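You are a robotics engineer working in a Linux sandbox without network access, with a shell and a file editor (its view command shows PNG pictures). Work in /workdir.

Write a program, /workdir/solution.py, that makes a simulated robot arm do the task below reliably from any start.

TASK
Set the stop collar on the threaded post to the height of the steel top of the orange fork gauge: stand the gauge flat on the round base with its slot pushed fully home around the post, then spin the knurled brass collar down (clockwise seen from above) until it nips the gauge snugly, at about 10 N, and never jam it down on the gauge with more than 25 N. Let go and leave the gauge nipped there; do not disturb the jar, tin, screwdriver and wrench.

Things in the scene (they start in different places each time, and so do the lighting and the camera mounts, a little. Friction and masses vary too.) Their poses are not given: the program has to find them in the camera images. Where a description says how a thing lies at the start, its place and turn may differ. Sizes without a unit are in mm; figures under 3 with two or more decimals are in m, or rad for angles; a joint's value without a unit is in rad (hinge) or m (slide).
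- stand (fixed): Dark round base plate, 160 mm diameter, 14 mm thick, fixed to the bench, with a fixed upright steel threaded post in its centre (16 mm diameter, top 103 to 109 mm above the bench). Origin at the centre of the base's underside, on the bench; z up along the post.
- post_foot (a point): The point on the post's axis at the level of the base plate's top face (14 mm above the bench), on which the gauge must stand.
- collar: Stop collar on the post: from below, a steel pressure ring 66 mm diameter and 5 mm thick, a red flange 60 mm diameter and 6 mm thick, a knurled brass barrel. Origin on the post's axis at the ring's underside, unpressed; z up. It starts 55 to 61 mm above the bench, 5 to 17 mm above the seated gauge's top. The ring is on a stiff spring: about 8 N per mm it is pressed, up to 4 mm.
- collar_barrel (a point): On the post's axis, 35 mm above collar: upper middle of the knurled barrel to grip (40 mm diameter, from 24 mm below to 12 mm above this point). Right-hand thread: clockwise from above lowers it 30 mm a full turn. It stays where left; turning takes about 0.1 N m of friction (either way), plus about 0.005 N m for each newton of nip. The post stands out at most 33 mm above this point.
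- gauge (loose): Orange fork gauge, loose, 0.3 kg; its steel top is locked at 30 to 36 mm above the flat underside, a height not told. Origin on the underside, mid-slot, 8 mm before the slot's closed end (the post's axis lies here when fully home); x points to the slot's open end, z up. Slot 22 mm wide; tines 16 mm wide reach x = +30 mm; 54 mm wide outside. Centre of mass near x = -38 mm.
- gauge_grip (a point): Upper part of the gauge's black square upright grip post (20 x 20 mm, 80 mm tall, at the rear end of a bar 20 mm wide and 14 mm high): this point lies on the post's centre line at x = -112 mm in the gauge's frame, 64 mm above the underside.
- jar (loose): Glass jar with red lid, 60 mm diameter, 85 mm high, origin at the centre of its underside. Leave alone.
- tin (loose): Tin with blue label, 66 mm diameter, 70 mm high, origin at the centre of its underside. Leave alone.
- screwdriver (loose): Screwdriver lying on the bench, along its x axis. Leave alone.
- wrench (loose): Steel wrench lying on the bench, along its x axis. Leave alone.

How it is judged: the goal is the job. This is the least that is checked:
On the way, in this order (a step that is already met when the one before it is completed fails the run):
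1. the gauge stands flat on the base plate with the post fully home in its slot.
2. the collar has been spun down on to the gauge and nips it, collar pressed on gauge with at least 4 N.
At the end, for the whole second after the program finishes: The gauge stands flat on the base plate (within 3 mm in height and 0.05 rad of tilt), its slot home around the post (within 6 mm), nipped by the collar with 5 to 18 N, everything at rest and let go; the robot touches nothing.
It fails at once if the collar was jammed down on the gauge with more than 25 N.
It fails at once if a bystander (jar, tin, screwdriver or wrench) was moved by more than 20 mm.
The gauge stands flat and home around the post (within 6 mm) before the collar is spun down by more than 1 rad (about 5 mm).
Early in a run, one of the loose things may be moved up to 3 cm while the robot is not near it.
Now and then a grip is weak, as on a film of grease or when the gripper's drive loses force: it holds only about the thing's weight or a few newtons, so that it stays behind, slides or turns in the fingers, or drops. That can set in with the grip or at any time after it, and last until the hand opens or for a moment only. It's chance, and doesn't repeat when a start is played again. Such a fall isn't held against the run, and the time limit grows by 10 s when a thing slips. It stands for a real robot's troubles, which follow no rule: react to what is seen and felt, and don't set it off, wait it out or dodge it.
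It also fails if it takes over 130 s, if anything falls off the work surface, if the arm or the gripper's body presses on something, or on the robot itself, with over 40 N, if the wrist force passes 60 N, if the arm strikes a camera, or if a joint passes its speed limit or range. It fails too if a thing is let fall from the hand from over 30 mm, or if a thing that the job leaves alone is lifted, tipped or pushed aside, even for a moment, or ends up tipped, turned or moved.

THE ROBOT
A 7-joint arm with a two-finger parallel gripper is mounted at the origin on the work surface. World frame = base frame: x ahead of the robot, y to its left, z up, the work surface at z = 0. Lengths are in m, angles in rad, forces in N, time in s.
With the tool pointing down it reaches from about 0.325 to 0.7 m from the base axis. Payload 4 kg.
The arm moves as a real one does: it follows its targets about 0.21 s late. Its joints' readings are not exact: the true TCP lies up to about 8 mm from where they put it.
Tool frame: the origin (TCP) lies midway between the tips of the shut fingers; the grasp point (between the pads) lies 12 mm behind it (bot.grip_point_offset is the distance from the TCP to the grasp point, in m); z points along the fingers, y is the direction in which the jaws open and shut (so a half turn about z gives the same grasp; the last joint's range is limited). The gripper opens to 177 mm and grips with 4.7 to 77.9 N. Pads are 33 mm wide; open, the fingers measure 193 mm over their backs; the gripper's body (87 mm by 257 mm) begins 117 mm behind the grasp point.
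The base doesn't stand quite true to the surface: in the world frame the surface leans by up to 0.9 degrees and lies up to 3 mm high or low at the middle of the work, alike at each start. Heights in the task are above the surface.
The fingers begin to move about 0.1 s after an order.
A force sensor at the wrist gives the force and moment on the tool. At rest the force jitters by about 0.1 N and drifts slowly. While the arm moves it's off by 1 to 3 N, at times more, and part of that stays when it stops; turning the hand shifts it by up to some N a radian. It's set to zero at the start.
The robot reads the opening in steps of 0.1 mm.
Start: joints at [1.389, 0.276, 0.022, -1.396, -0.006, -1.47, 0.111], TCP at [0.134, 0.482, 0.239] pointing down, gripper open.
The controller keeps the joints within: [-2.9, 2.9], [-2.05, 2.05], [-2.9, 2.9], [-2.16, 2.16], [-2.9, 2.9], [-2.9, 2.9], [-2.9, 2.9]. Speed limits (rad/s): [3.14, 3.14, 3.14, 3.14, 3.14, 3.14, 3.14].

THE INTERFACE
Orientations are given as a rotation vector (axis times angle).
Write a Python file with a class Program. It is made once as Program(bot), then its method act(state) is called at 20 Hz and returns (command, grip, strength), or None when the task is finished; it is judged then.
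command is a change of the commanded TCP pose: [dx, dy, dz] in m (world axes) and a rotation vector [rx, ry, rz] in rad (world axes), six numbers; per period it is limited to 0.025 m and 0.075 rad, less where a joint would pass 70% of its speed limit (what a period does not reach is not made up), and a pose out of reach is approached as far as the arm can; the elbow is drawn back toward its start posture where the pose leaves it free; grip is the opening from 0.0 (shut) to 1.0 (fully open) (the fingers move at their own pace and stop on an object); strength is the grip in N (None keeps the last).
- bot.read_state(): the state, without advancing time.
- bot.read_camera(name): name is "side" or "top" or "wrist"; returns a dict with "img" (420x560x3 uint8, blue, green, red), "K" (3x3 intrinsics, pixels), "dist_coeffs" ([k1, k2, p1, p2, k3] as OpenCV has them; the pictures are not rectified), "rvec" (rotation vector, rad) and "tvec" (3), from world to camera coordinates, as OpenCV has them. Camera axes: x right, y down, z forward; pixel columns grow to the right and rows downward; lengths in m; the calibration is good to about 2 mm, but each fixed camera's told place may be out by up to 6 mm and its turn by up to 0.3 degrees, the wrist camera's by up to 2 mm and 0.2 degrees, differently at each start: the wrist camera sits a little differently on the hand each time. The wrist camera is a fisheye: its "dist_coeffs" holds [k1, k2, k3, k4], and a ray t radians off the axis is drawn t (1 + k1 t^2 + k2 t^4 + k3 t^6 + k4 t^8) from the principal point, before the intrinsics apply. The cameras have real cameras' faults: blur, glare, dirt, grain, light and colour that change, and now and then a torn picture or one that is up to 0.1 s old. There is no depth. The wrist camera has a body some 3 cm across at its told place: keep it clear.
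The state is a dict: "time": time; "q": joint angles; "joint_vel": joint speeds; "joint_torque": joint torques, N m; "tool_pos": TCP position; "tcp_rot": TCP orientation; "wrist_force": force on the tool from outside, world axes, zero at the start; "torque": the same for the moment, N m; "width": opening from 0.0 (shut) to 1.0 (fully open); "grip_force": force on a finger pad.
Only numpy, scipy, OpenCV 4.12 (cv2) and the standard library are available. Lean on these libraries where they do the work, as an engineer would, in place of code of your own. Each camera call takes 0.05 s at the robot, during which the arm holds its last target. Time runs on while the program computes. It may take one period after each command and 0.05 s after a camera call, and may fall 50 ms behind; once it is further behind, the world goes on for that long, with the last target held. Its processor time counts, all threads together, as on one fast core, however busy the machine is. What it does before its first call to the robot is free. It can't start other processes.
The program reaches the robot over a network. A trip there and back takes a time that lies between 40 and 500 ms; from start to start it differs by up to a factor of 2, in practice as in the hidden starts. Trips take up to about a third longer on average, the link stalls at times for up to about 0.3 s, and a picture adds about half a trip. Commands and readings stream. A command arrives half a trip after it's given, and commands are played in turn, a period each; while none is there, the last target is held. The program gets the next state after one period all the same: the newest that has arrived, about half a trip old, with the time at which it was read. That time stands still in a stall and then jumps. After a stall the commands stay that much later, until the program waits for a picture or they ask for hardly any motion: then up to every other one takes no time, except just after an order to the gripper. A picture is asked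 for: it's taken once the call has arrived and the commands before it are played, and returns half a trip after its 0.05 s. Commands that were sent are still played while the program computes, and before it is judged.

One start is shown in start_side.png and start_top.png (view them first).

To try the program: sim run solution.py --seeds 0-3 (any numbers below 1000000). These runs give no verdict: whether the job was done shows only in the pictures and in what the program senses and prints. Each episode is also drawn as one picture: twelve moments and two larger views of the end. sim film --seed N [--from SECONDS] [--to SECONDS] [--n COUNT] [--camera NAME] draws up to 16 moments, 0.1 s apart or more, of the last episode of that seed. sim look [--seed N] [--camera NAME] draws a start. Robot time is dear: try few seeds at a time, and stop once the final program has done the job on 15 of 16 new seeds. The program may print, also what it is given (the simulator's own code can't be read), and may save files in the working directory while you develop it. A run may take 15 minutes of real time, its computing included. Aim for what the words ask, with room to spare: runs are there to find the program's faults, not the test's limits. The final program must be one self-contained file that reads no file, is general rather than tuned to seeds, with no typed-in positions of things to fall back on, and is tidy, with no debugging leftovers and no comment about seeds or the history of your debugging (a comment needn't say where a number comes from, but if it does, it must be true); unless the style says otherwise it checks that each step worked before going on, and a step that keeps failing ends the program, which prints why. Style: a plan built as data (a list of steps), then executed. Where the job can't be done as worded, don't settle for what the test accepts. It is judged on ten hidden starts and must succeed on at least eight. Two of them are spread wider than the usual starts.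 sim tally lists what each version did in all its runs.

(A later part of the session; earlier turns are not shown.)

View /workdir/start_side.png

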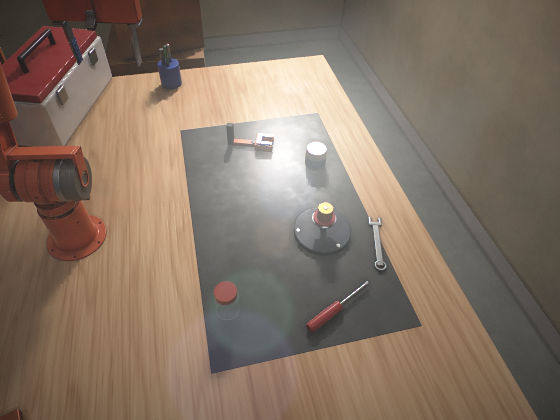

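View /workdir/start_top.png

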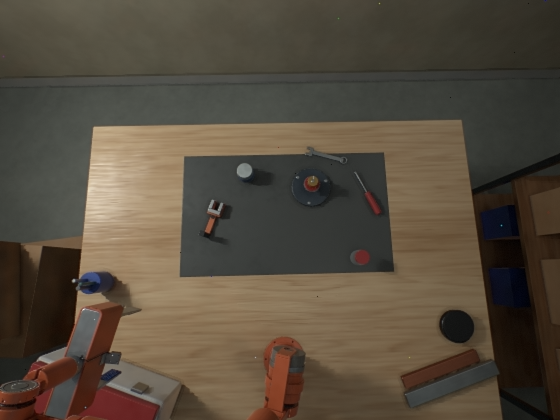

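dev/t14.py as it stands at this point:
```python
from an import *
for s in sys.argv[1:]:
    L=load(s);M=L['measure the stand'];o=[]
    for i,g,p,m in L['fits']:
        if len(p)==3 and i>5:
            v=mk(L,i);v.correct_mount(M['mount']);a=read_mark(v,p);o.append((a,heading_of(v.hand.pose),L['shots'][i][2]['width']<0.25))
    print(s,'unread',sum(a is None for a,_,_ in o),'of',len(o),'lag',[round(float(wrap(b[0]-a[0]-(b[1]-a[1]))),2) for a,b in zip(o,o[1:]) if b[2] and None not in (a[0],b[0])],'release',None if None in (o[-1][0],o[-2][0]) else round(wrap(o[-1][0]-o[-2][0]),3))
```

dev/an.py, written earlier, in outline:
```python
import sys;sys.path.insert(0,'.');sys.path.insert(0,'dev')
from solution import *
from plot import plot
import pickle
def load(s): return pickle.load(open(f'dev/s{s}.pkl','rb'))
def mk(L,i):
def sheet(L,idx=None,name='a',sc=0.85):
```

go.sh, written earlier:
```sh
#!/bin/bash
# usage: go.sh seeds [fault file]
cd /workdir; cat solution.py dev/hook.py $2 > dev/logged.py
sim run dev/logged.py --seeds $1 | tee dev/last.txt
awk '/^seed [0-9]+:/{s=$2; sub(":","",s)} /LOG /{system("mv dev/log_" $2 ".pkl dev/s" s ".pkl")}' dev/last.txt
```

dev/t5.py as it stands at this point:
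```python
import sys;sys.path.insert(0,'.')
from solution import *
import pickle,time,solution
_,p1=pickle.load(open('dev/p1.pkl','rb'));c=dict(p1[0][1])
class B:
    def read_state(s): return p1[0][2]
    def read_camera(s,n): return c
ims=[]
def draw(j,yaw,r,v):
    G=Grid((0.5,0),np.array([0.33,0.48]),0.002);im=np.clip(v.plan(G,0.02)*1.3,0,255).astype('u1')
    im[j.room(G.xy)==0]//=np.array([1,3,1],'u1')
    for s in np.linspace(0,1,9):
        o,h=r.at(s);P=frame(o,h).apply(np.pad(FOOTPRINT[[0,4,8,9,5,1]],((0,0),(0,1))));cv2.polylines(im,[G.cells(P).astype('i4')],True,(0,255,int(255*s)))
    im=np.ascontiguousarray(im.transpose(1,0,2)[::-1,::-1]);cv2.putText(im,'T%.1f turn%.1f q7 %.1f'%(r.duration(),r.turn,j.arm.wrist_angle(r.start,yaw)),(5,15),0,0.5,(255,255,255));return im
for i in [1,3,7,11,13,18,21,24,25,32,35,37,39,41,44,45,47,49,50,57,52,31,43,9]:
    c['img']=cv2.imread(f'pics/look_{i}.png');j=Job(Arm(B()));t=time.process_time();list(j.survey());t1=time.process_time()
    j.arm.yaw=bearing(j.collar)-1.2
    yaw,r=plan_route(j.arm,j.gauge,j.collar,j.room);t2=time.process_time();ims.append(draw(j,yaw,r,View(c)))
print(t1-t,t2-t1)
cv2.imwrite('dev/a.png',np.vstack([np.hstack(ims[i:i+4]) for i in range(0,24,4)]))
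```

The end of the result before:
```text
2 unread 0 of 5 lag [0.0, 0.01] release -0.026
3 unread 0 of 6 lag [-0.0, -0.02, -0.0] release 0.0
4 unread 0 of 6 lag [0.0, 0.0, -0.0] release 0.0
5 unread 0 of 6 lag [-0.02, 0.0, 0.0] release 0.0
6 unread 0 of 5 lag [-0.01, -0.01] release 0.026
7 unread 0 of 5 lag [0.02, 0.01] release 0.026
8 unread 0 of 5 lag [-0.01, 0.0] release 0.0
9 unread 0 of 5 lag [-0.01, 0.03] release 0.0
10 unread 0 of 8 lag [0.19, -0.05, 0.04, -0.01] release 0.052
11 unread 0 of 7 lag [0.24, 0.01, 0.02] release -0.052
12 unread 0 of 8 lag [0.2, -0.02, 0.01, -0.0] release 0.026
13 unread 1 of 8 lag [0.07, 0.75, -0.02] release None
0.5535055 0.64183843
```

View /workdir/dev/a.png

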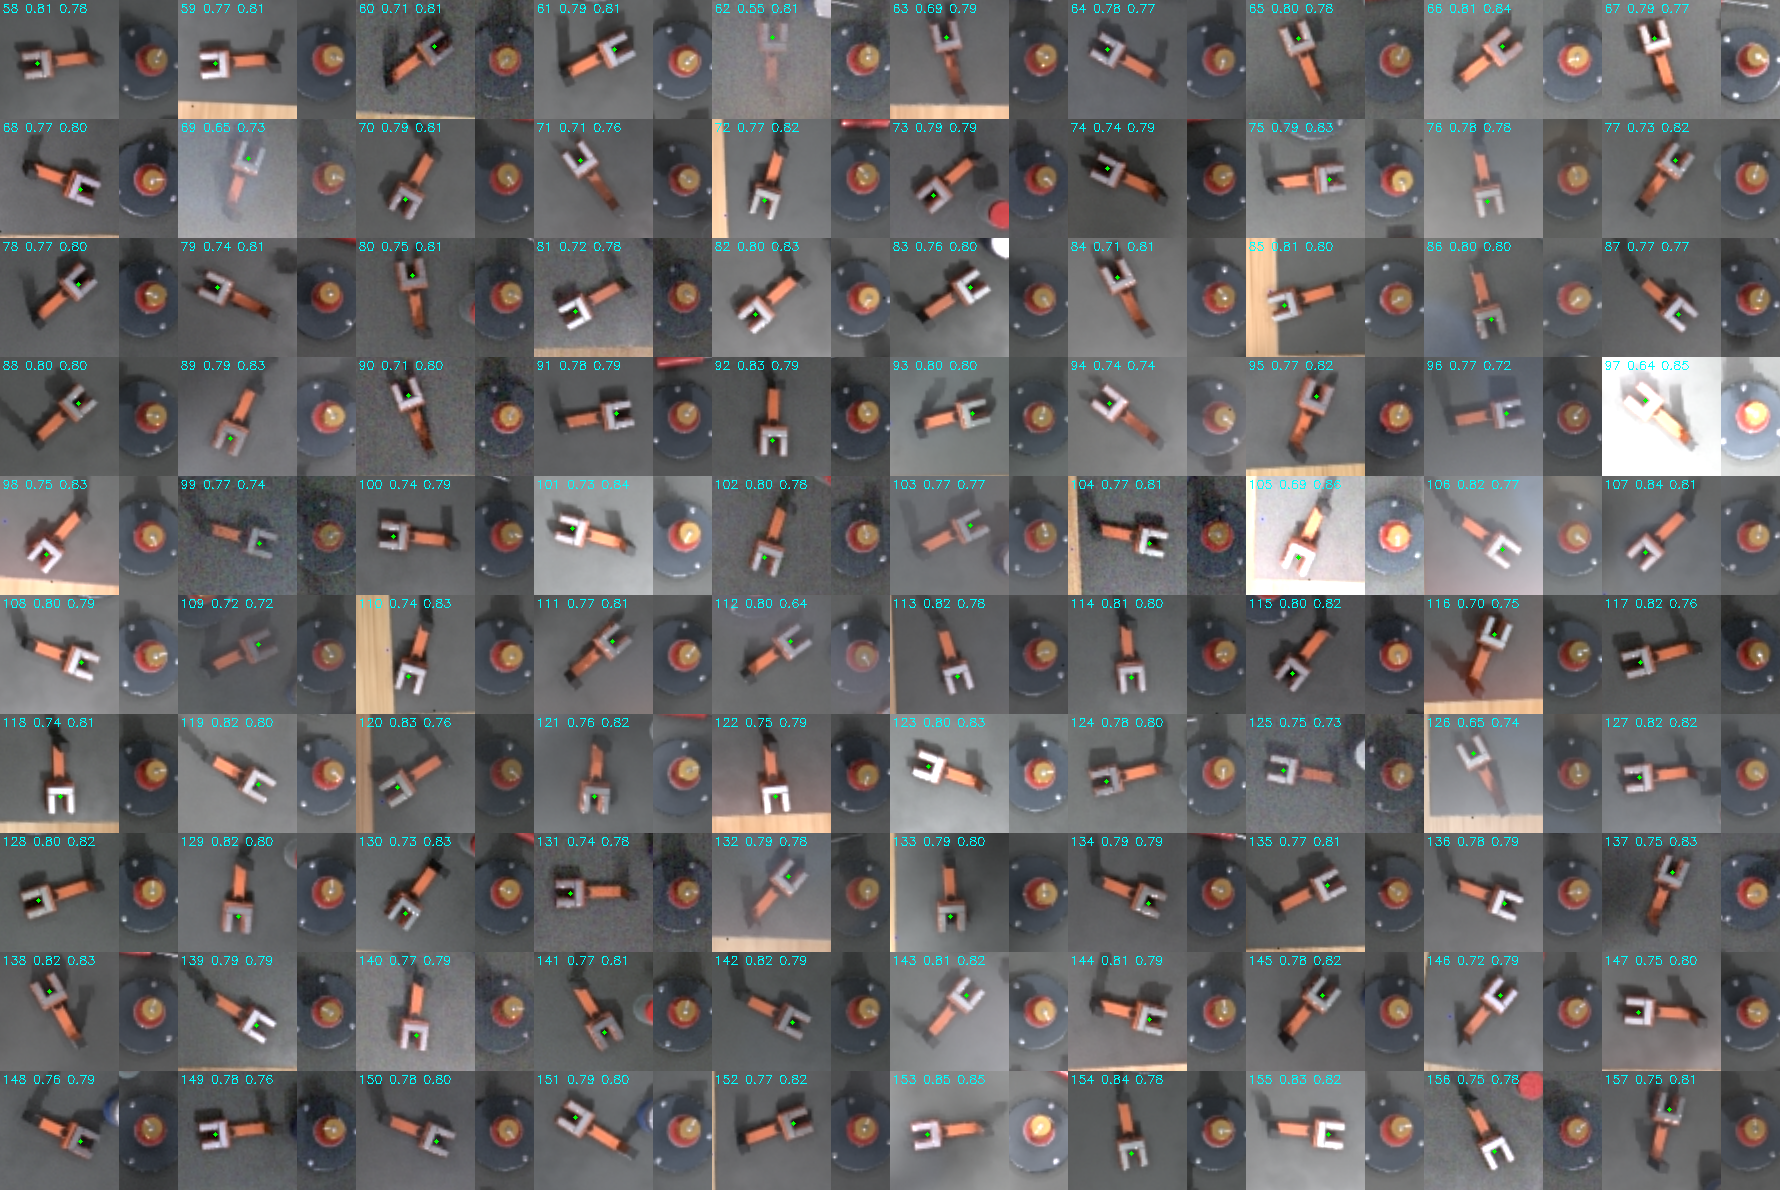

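```bash
cd /workdir; for s in $(seq 200 259); do sim look --seed $s --camera wrist >/dev/null; done; python3 -c "
import cv2,numpy as np
ims=[]
for k,i in enumerate(range(158,218)):
    im=cv2.resize(cv2.imread(f'pics/look_{i}.png'),None,fx=1/3,fy=1/3,interpolation=cv2.INTER_AREA);cv2.putText(im,str(200+k),(3,133),0,0.5,(255,255,255));ims.append(im)
cv2.imwrite('dev/b.png',np.vstack([np.hstack(ims[i:i+10]) for i in range(0,60,10)]))"
sed -i 's/^for i in \[1,3.*/for i in [62,69,97,105,126,132,148,151,156,141,73,83,109,125,112,99,85,116,103,80,75,115,137,95]:/; s/def read_camera(s,n): return c/def read_camera(s,n): return c if n=="top" else p1[2][1]/' dev/t5.py; python3 dev/t5.py
```

View /workdir/dev/b.png

View /workdir/dev/a.png

```text
0.6756652489999979 0.1208806469999999
```

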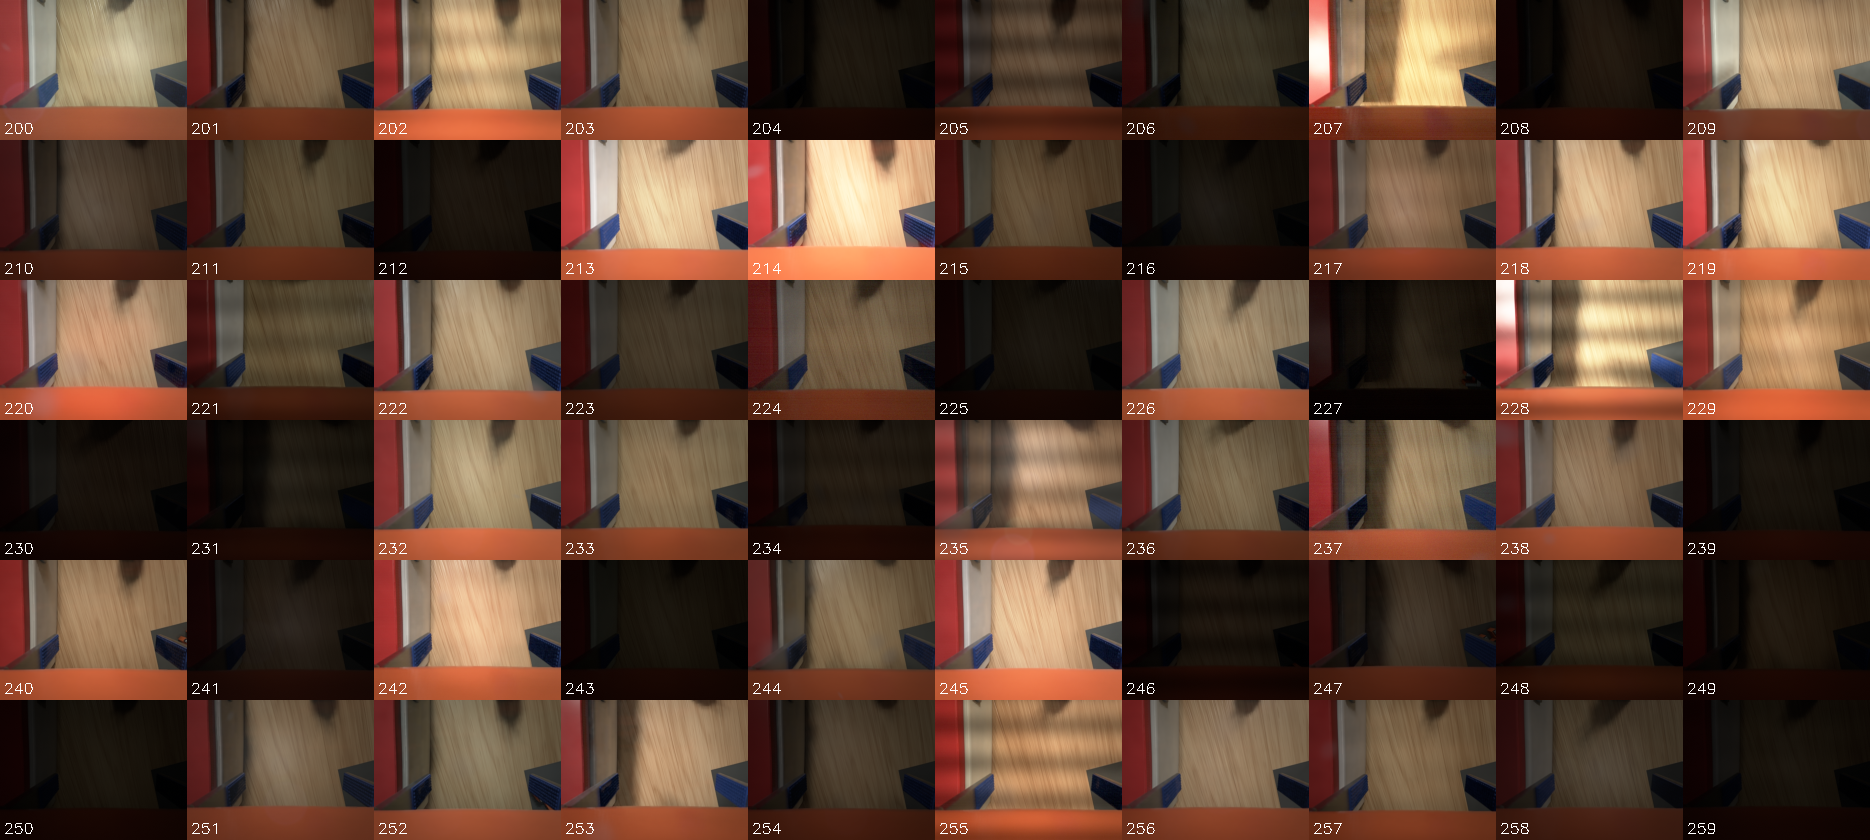

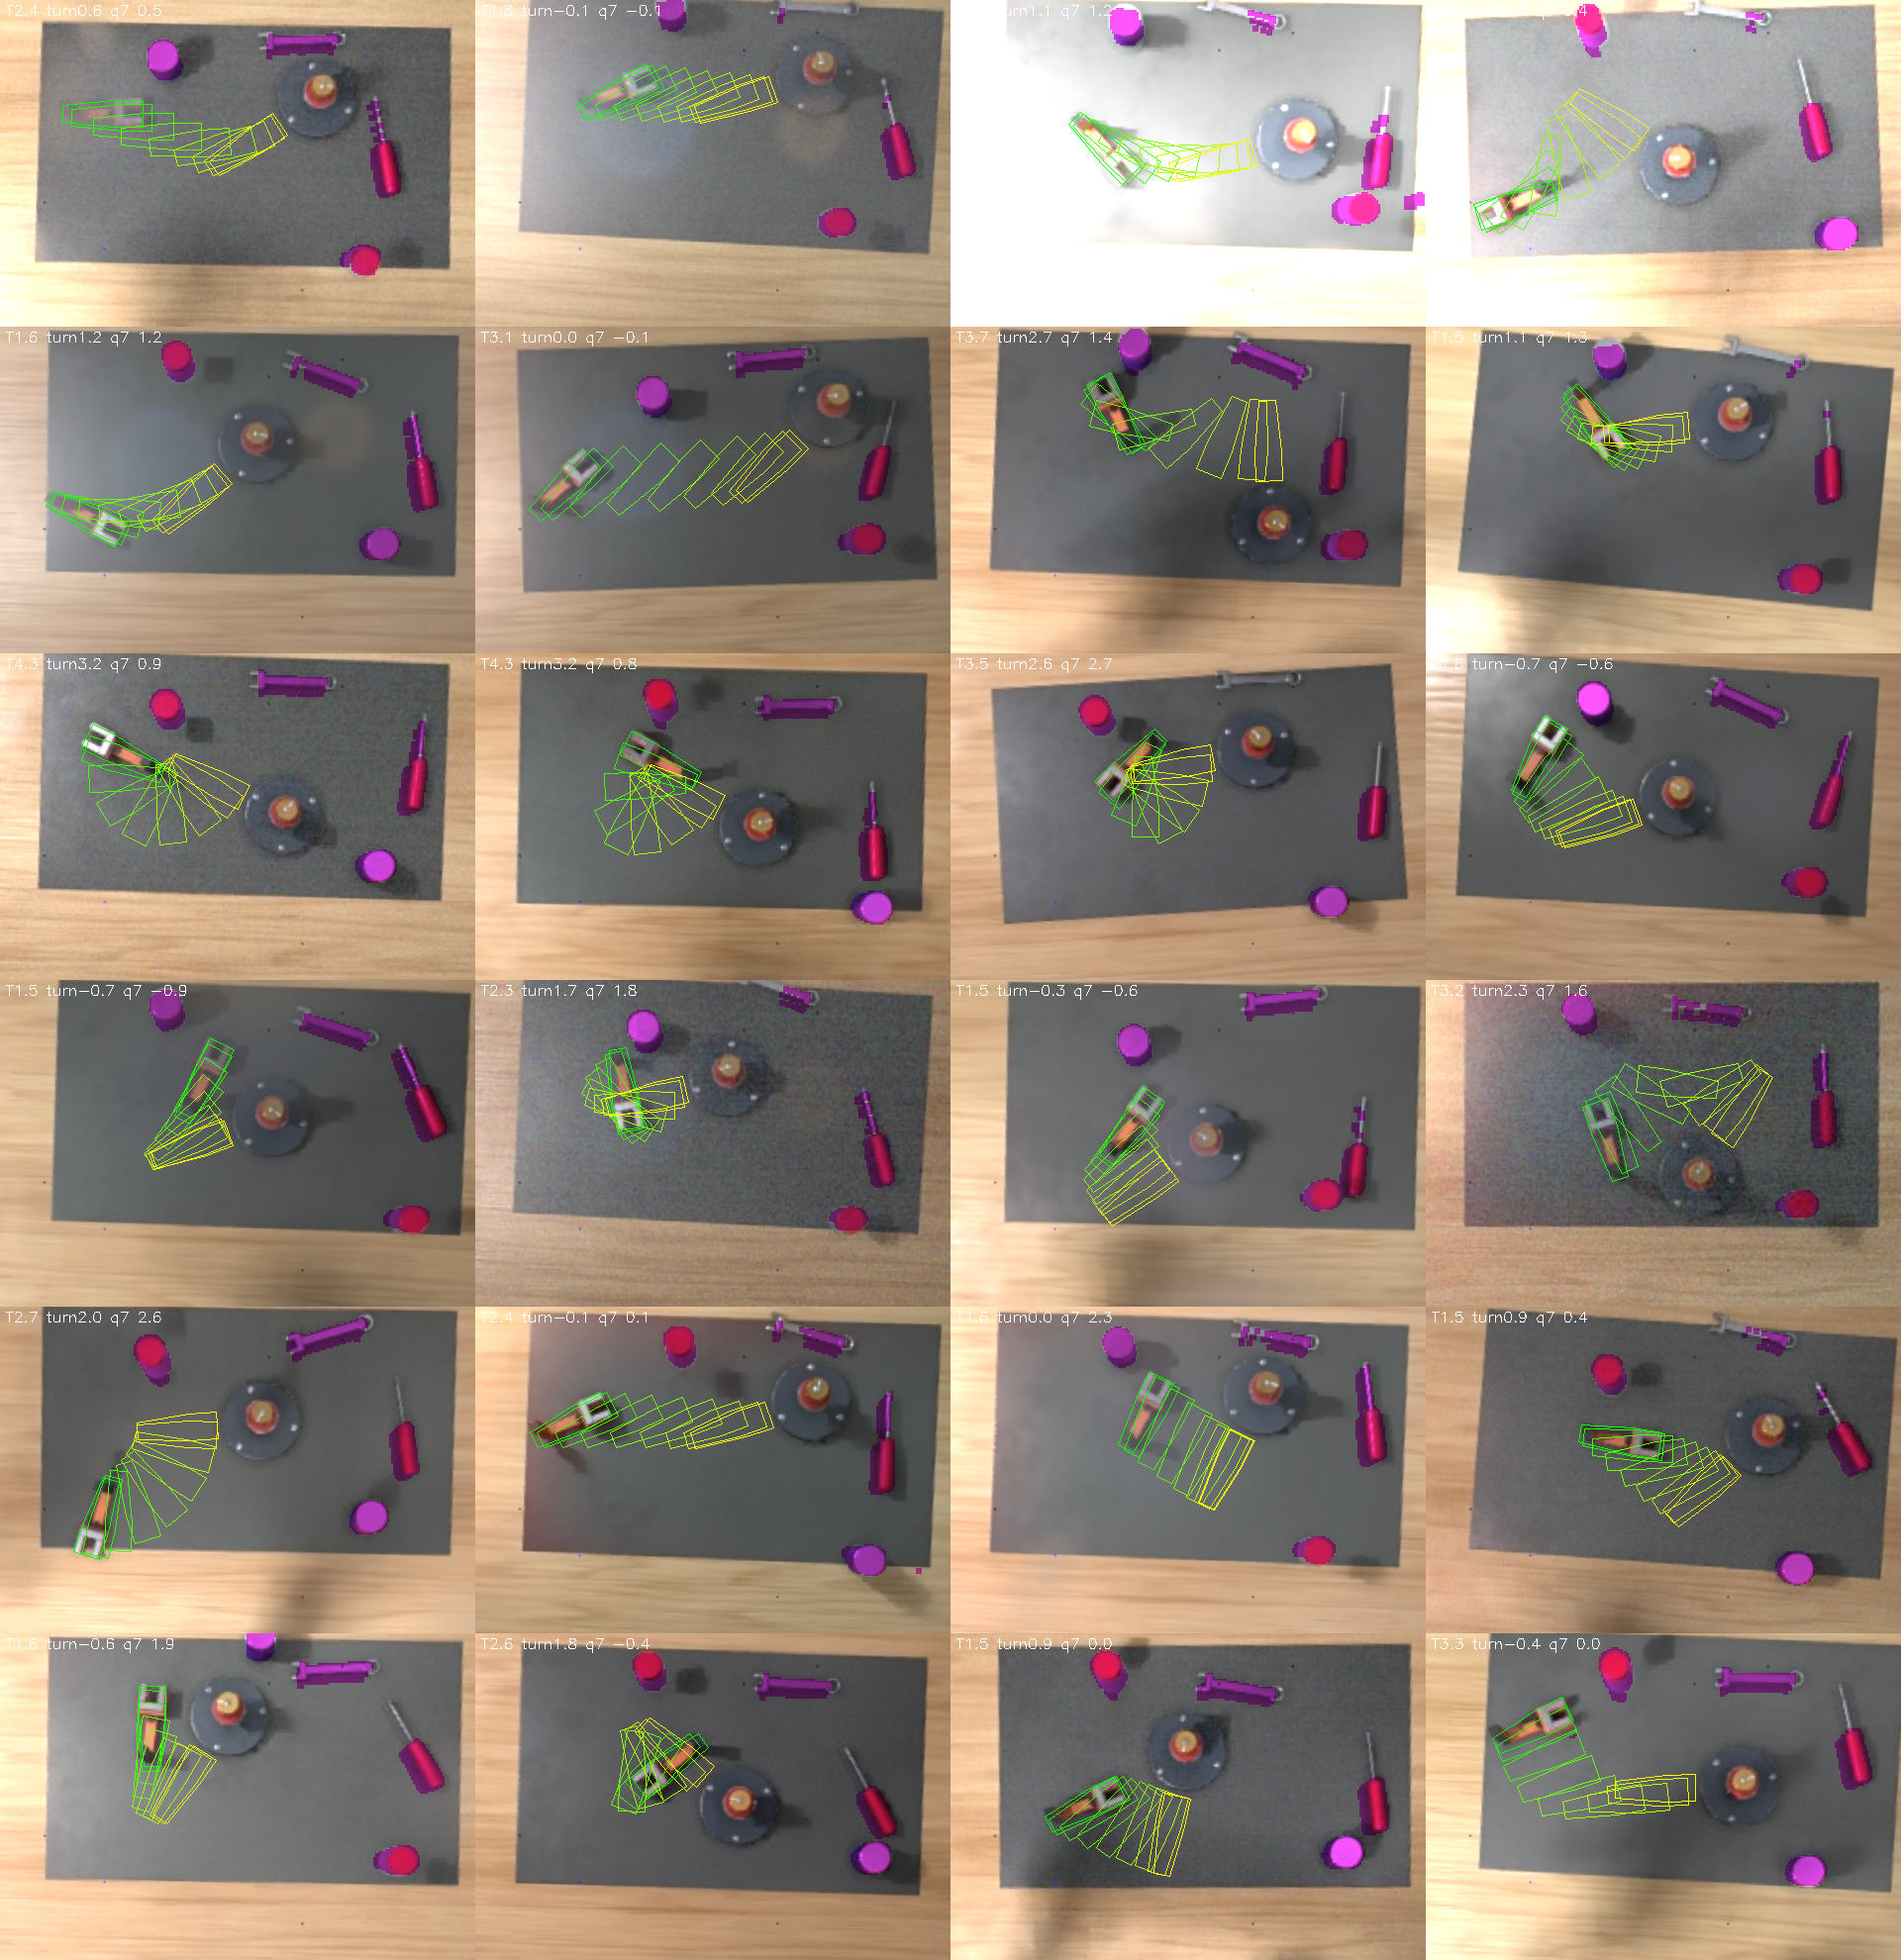

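```bash
cd /workdir; dev/go.sh 227,246,228,214; python3 dev/sum.py 227 246 228 214; python3 dev/t14.py 227 246 228 214; cp dev/a.png dev/c.png; python3 - <<'E'
import sys;sys.path.insert(0,'dev')
from an import *
o=[]
for s in (227,246,228,214):
    L=load(s);n=len(L['shots'])
    o.append(np.hstack([cv2.resize(np.clip(mk(L,i).image*1.2,0,255).astype('u1')[:340],None,fx=.68,fy=.68,interpolation=cv2.INTER_AREA) for i in (2,4,min(6,n-1),n-2,n-1)]))
cv2.imwrite('dev/b.png',np.vstack(o))
E
```

View /workdir/dev/b.png

View /workdir/dev/c.png

```text
seed 227: ran (65.92 s, 1.92 s of it while the program computed)
  peaks (forces smoothed over 0.04 s; joint_speed as a share of its limit): {'wrist_N': 10.15, 'joint_speed': 0.42}
  printed:
    LOG 680099
    Done: spun 2.02 rad, to a nip of 10.3 N by the spring's travel.
    survey@0 measure@1 find@10 grasp@14 carry@20 line@23 touch@26 slide@32 set@40 grip@45 ease@52 spin@52 let@60
seed 246: ran (63.66 s, 1.95 s of it while the program computed)
  peaks (forces smoothed over 0.04 s; joint_speed as a share of its limit): {'wrist_N': 14.56, 'joint_speed': 0.41}
  printed:
    LOG 680119
    Done: spun 2.46 rad, to a nip of 10.4 N by the spring's travel.
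    survey@0 measure@1 find@10 grasp@13 carry@19 line@24 touch@27 slide@31 set@39 grip@44 ease@48 spin@48 let@59
seed 228: ran (64.03 s, 1.89 s of it while the program computed)
  peaks (forces smoothed over 0.04 s; joint_speed as a share of its limit): {'wrist_N': 14.5, 'joint_speed': 0.4}
  printed:
    LOG 680123
    Done: spun 2.30 rad, to a nip of 10.3 N by the spring's travel.
    survey@0 measure@1 find@10 grasp@13 carry@19 line@21 touch@23 slide@29 set@36 grip@41 ease@48 spin@48 let@59
seed 214: ran (67.17 s, 1.92 s of it while the program computed)
  peaks (forces smoothed over 0.04 s; joint_speed as a share of its limit): {'wrist_N': 17.22, 'joint_speed': 0.42}
  printed:
    LOG 680113
    Done: spun 2.54 rad, to a nip of 10.3 N by the spring's travel.
    survey@0 measure@1 find@11 grasp@14 carry@20 line@23 touch@26 slide@30 set@38 grip@42 ease@51 spin@51 let@62
seed 214 drawn, picture: /workdir/pics/film_22_214.png
seed 227 drawn, picture: /workdir/pics/film_22_227.png
seed 228 drawn, picture: /workdir/pics/film_22_228.png
seed 246 drawn, picture: /workdir/pics/film_22_246.png
4 run
227: seat [-0.6331 -1.3462] vs S [-1.1596 -0.6339] togo -0.7 bench -4.6 -1.4 -0.8 mount [ 0.3024 -0.1496] M 0.22 S [ 0.5785 -0.0427] END [-0.2918 -1.5962] rot 0.000 minmet 0.70
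246: seat [-0.5977 -0.6133] vs S [-0.5629  0.5396] togo -1.3 bench 0.6 -4.1 0.7 mount [-0.8814 -0.6017] M 0.19 S [ 0.4122 -0.1515] END [-0.3018 -0.6413] rot 0.001 minmet 0.78
228: seat [ 1.4018 -1.6289] vs S [ 1.7164 -1.114 ] togo -0.2 bench -1.8 0.1 0.2 mount [-1.1695  1.8815] M 0.24 S [ 0.6519 -0.0082] END [ 0.963  -1.9961] rot 0.008 minmet 0.67
214: seat [ 2.9641 -2.3609] vs S [ 3.2014 -1.1599] togo 0.2 bench 0.0 1.0 3.0 mount [ 0.0259 -0.0629] M 0.28 S [ 0.5514 -0.2076] END [ 2.2998 -2.9376] rot 0.001 minmet 0.62
227 unread 0 of 4 lag [0.02] release -0.026
246 unread 0 of 5 lag [-0.04, 0.05] release -0.026
228 unread 0 of 5 lag [0.01, 0.0] release 0.026
214 unread 1 of 5 lag [0.04] release None
```

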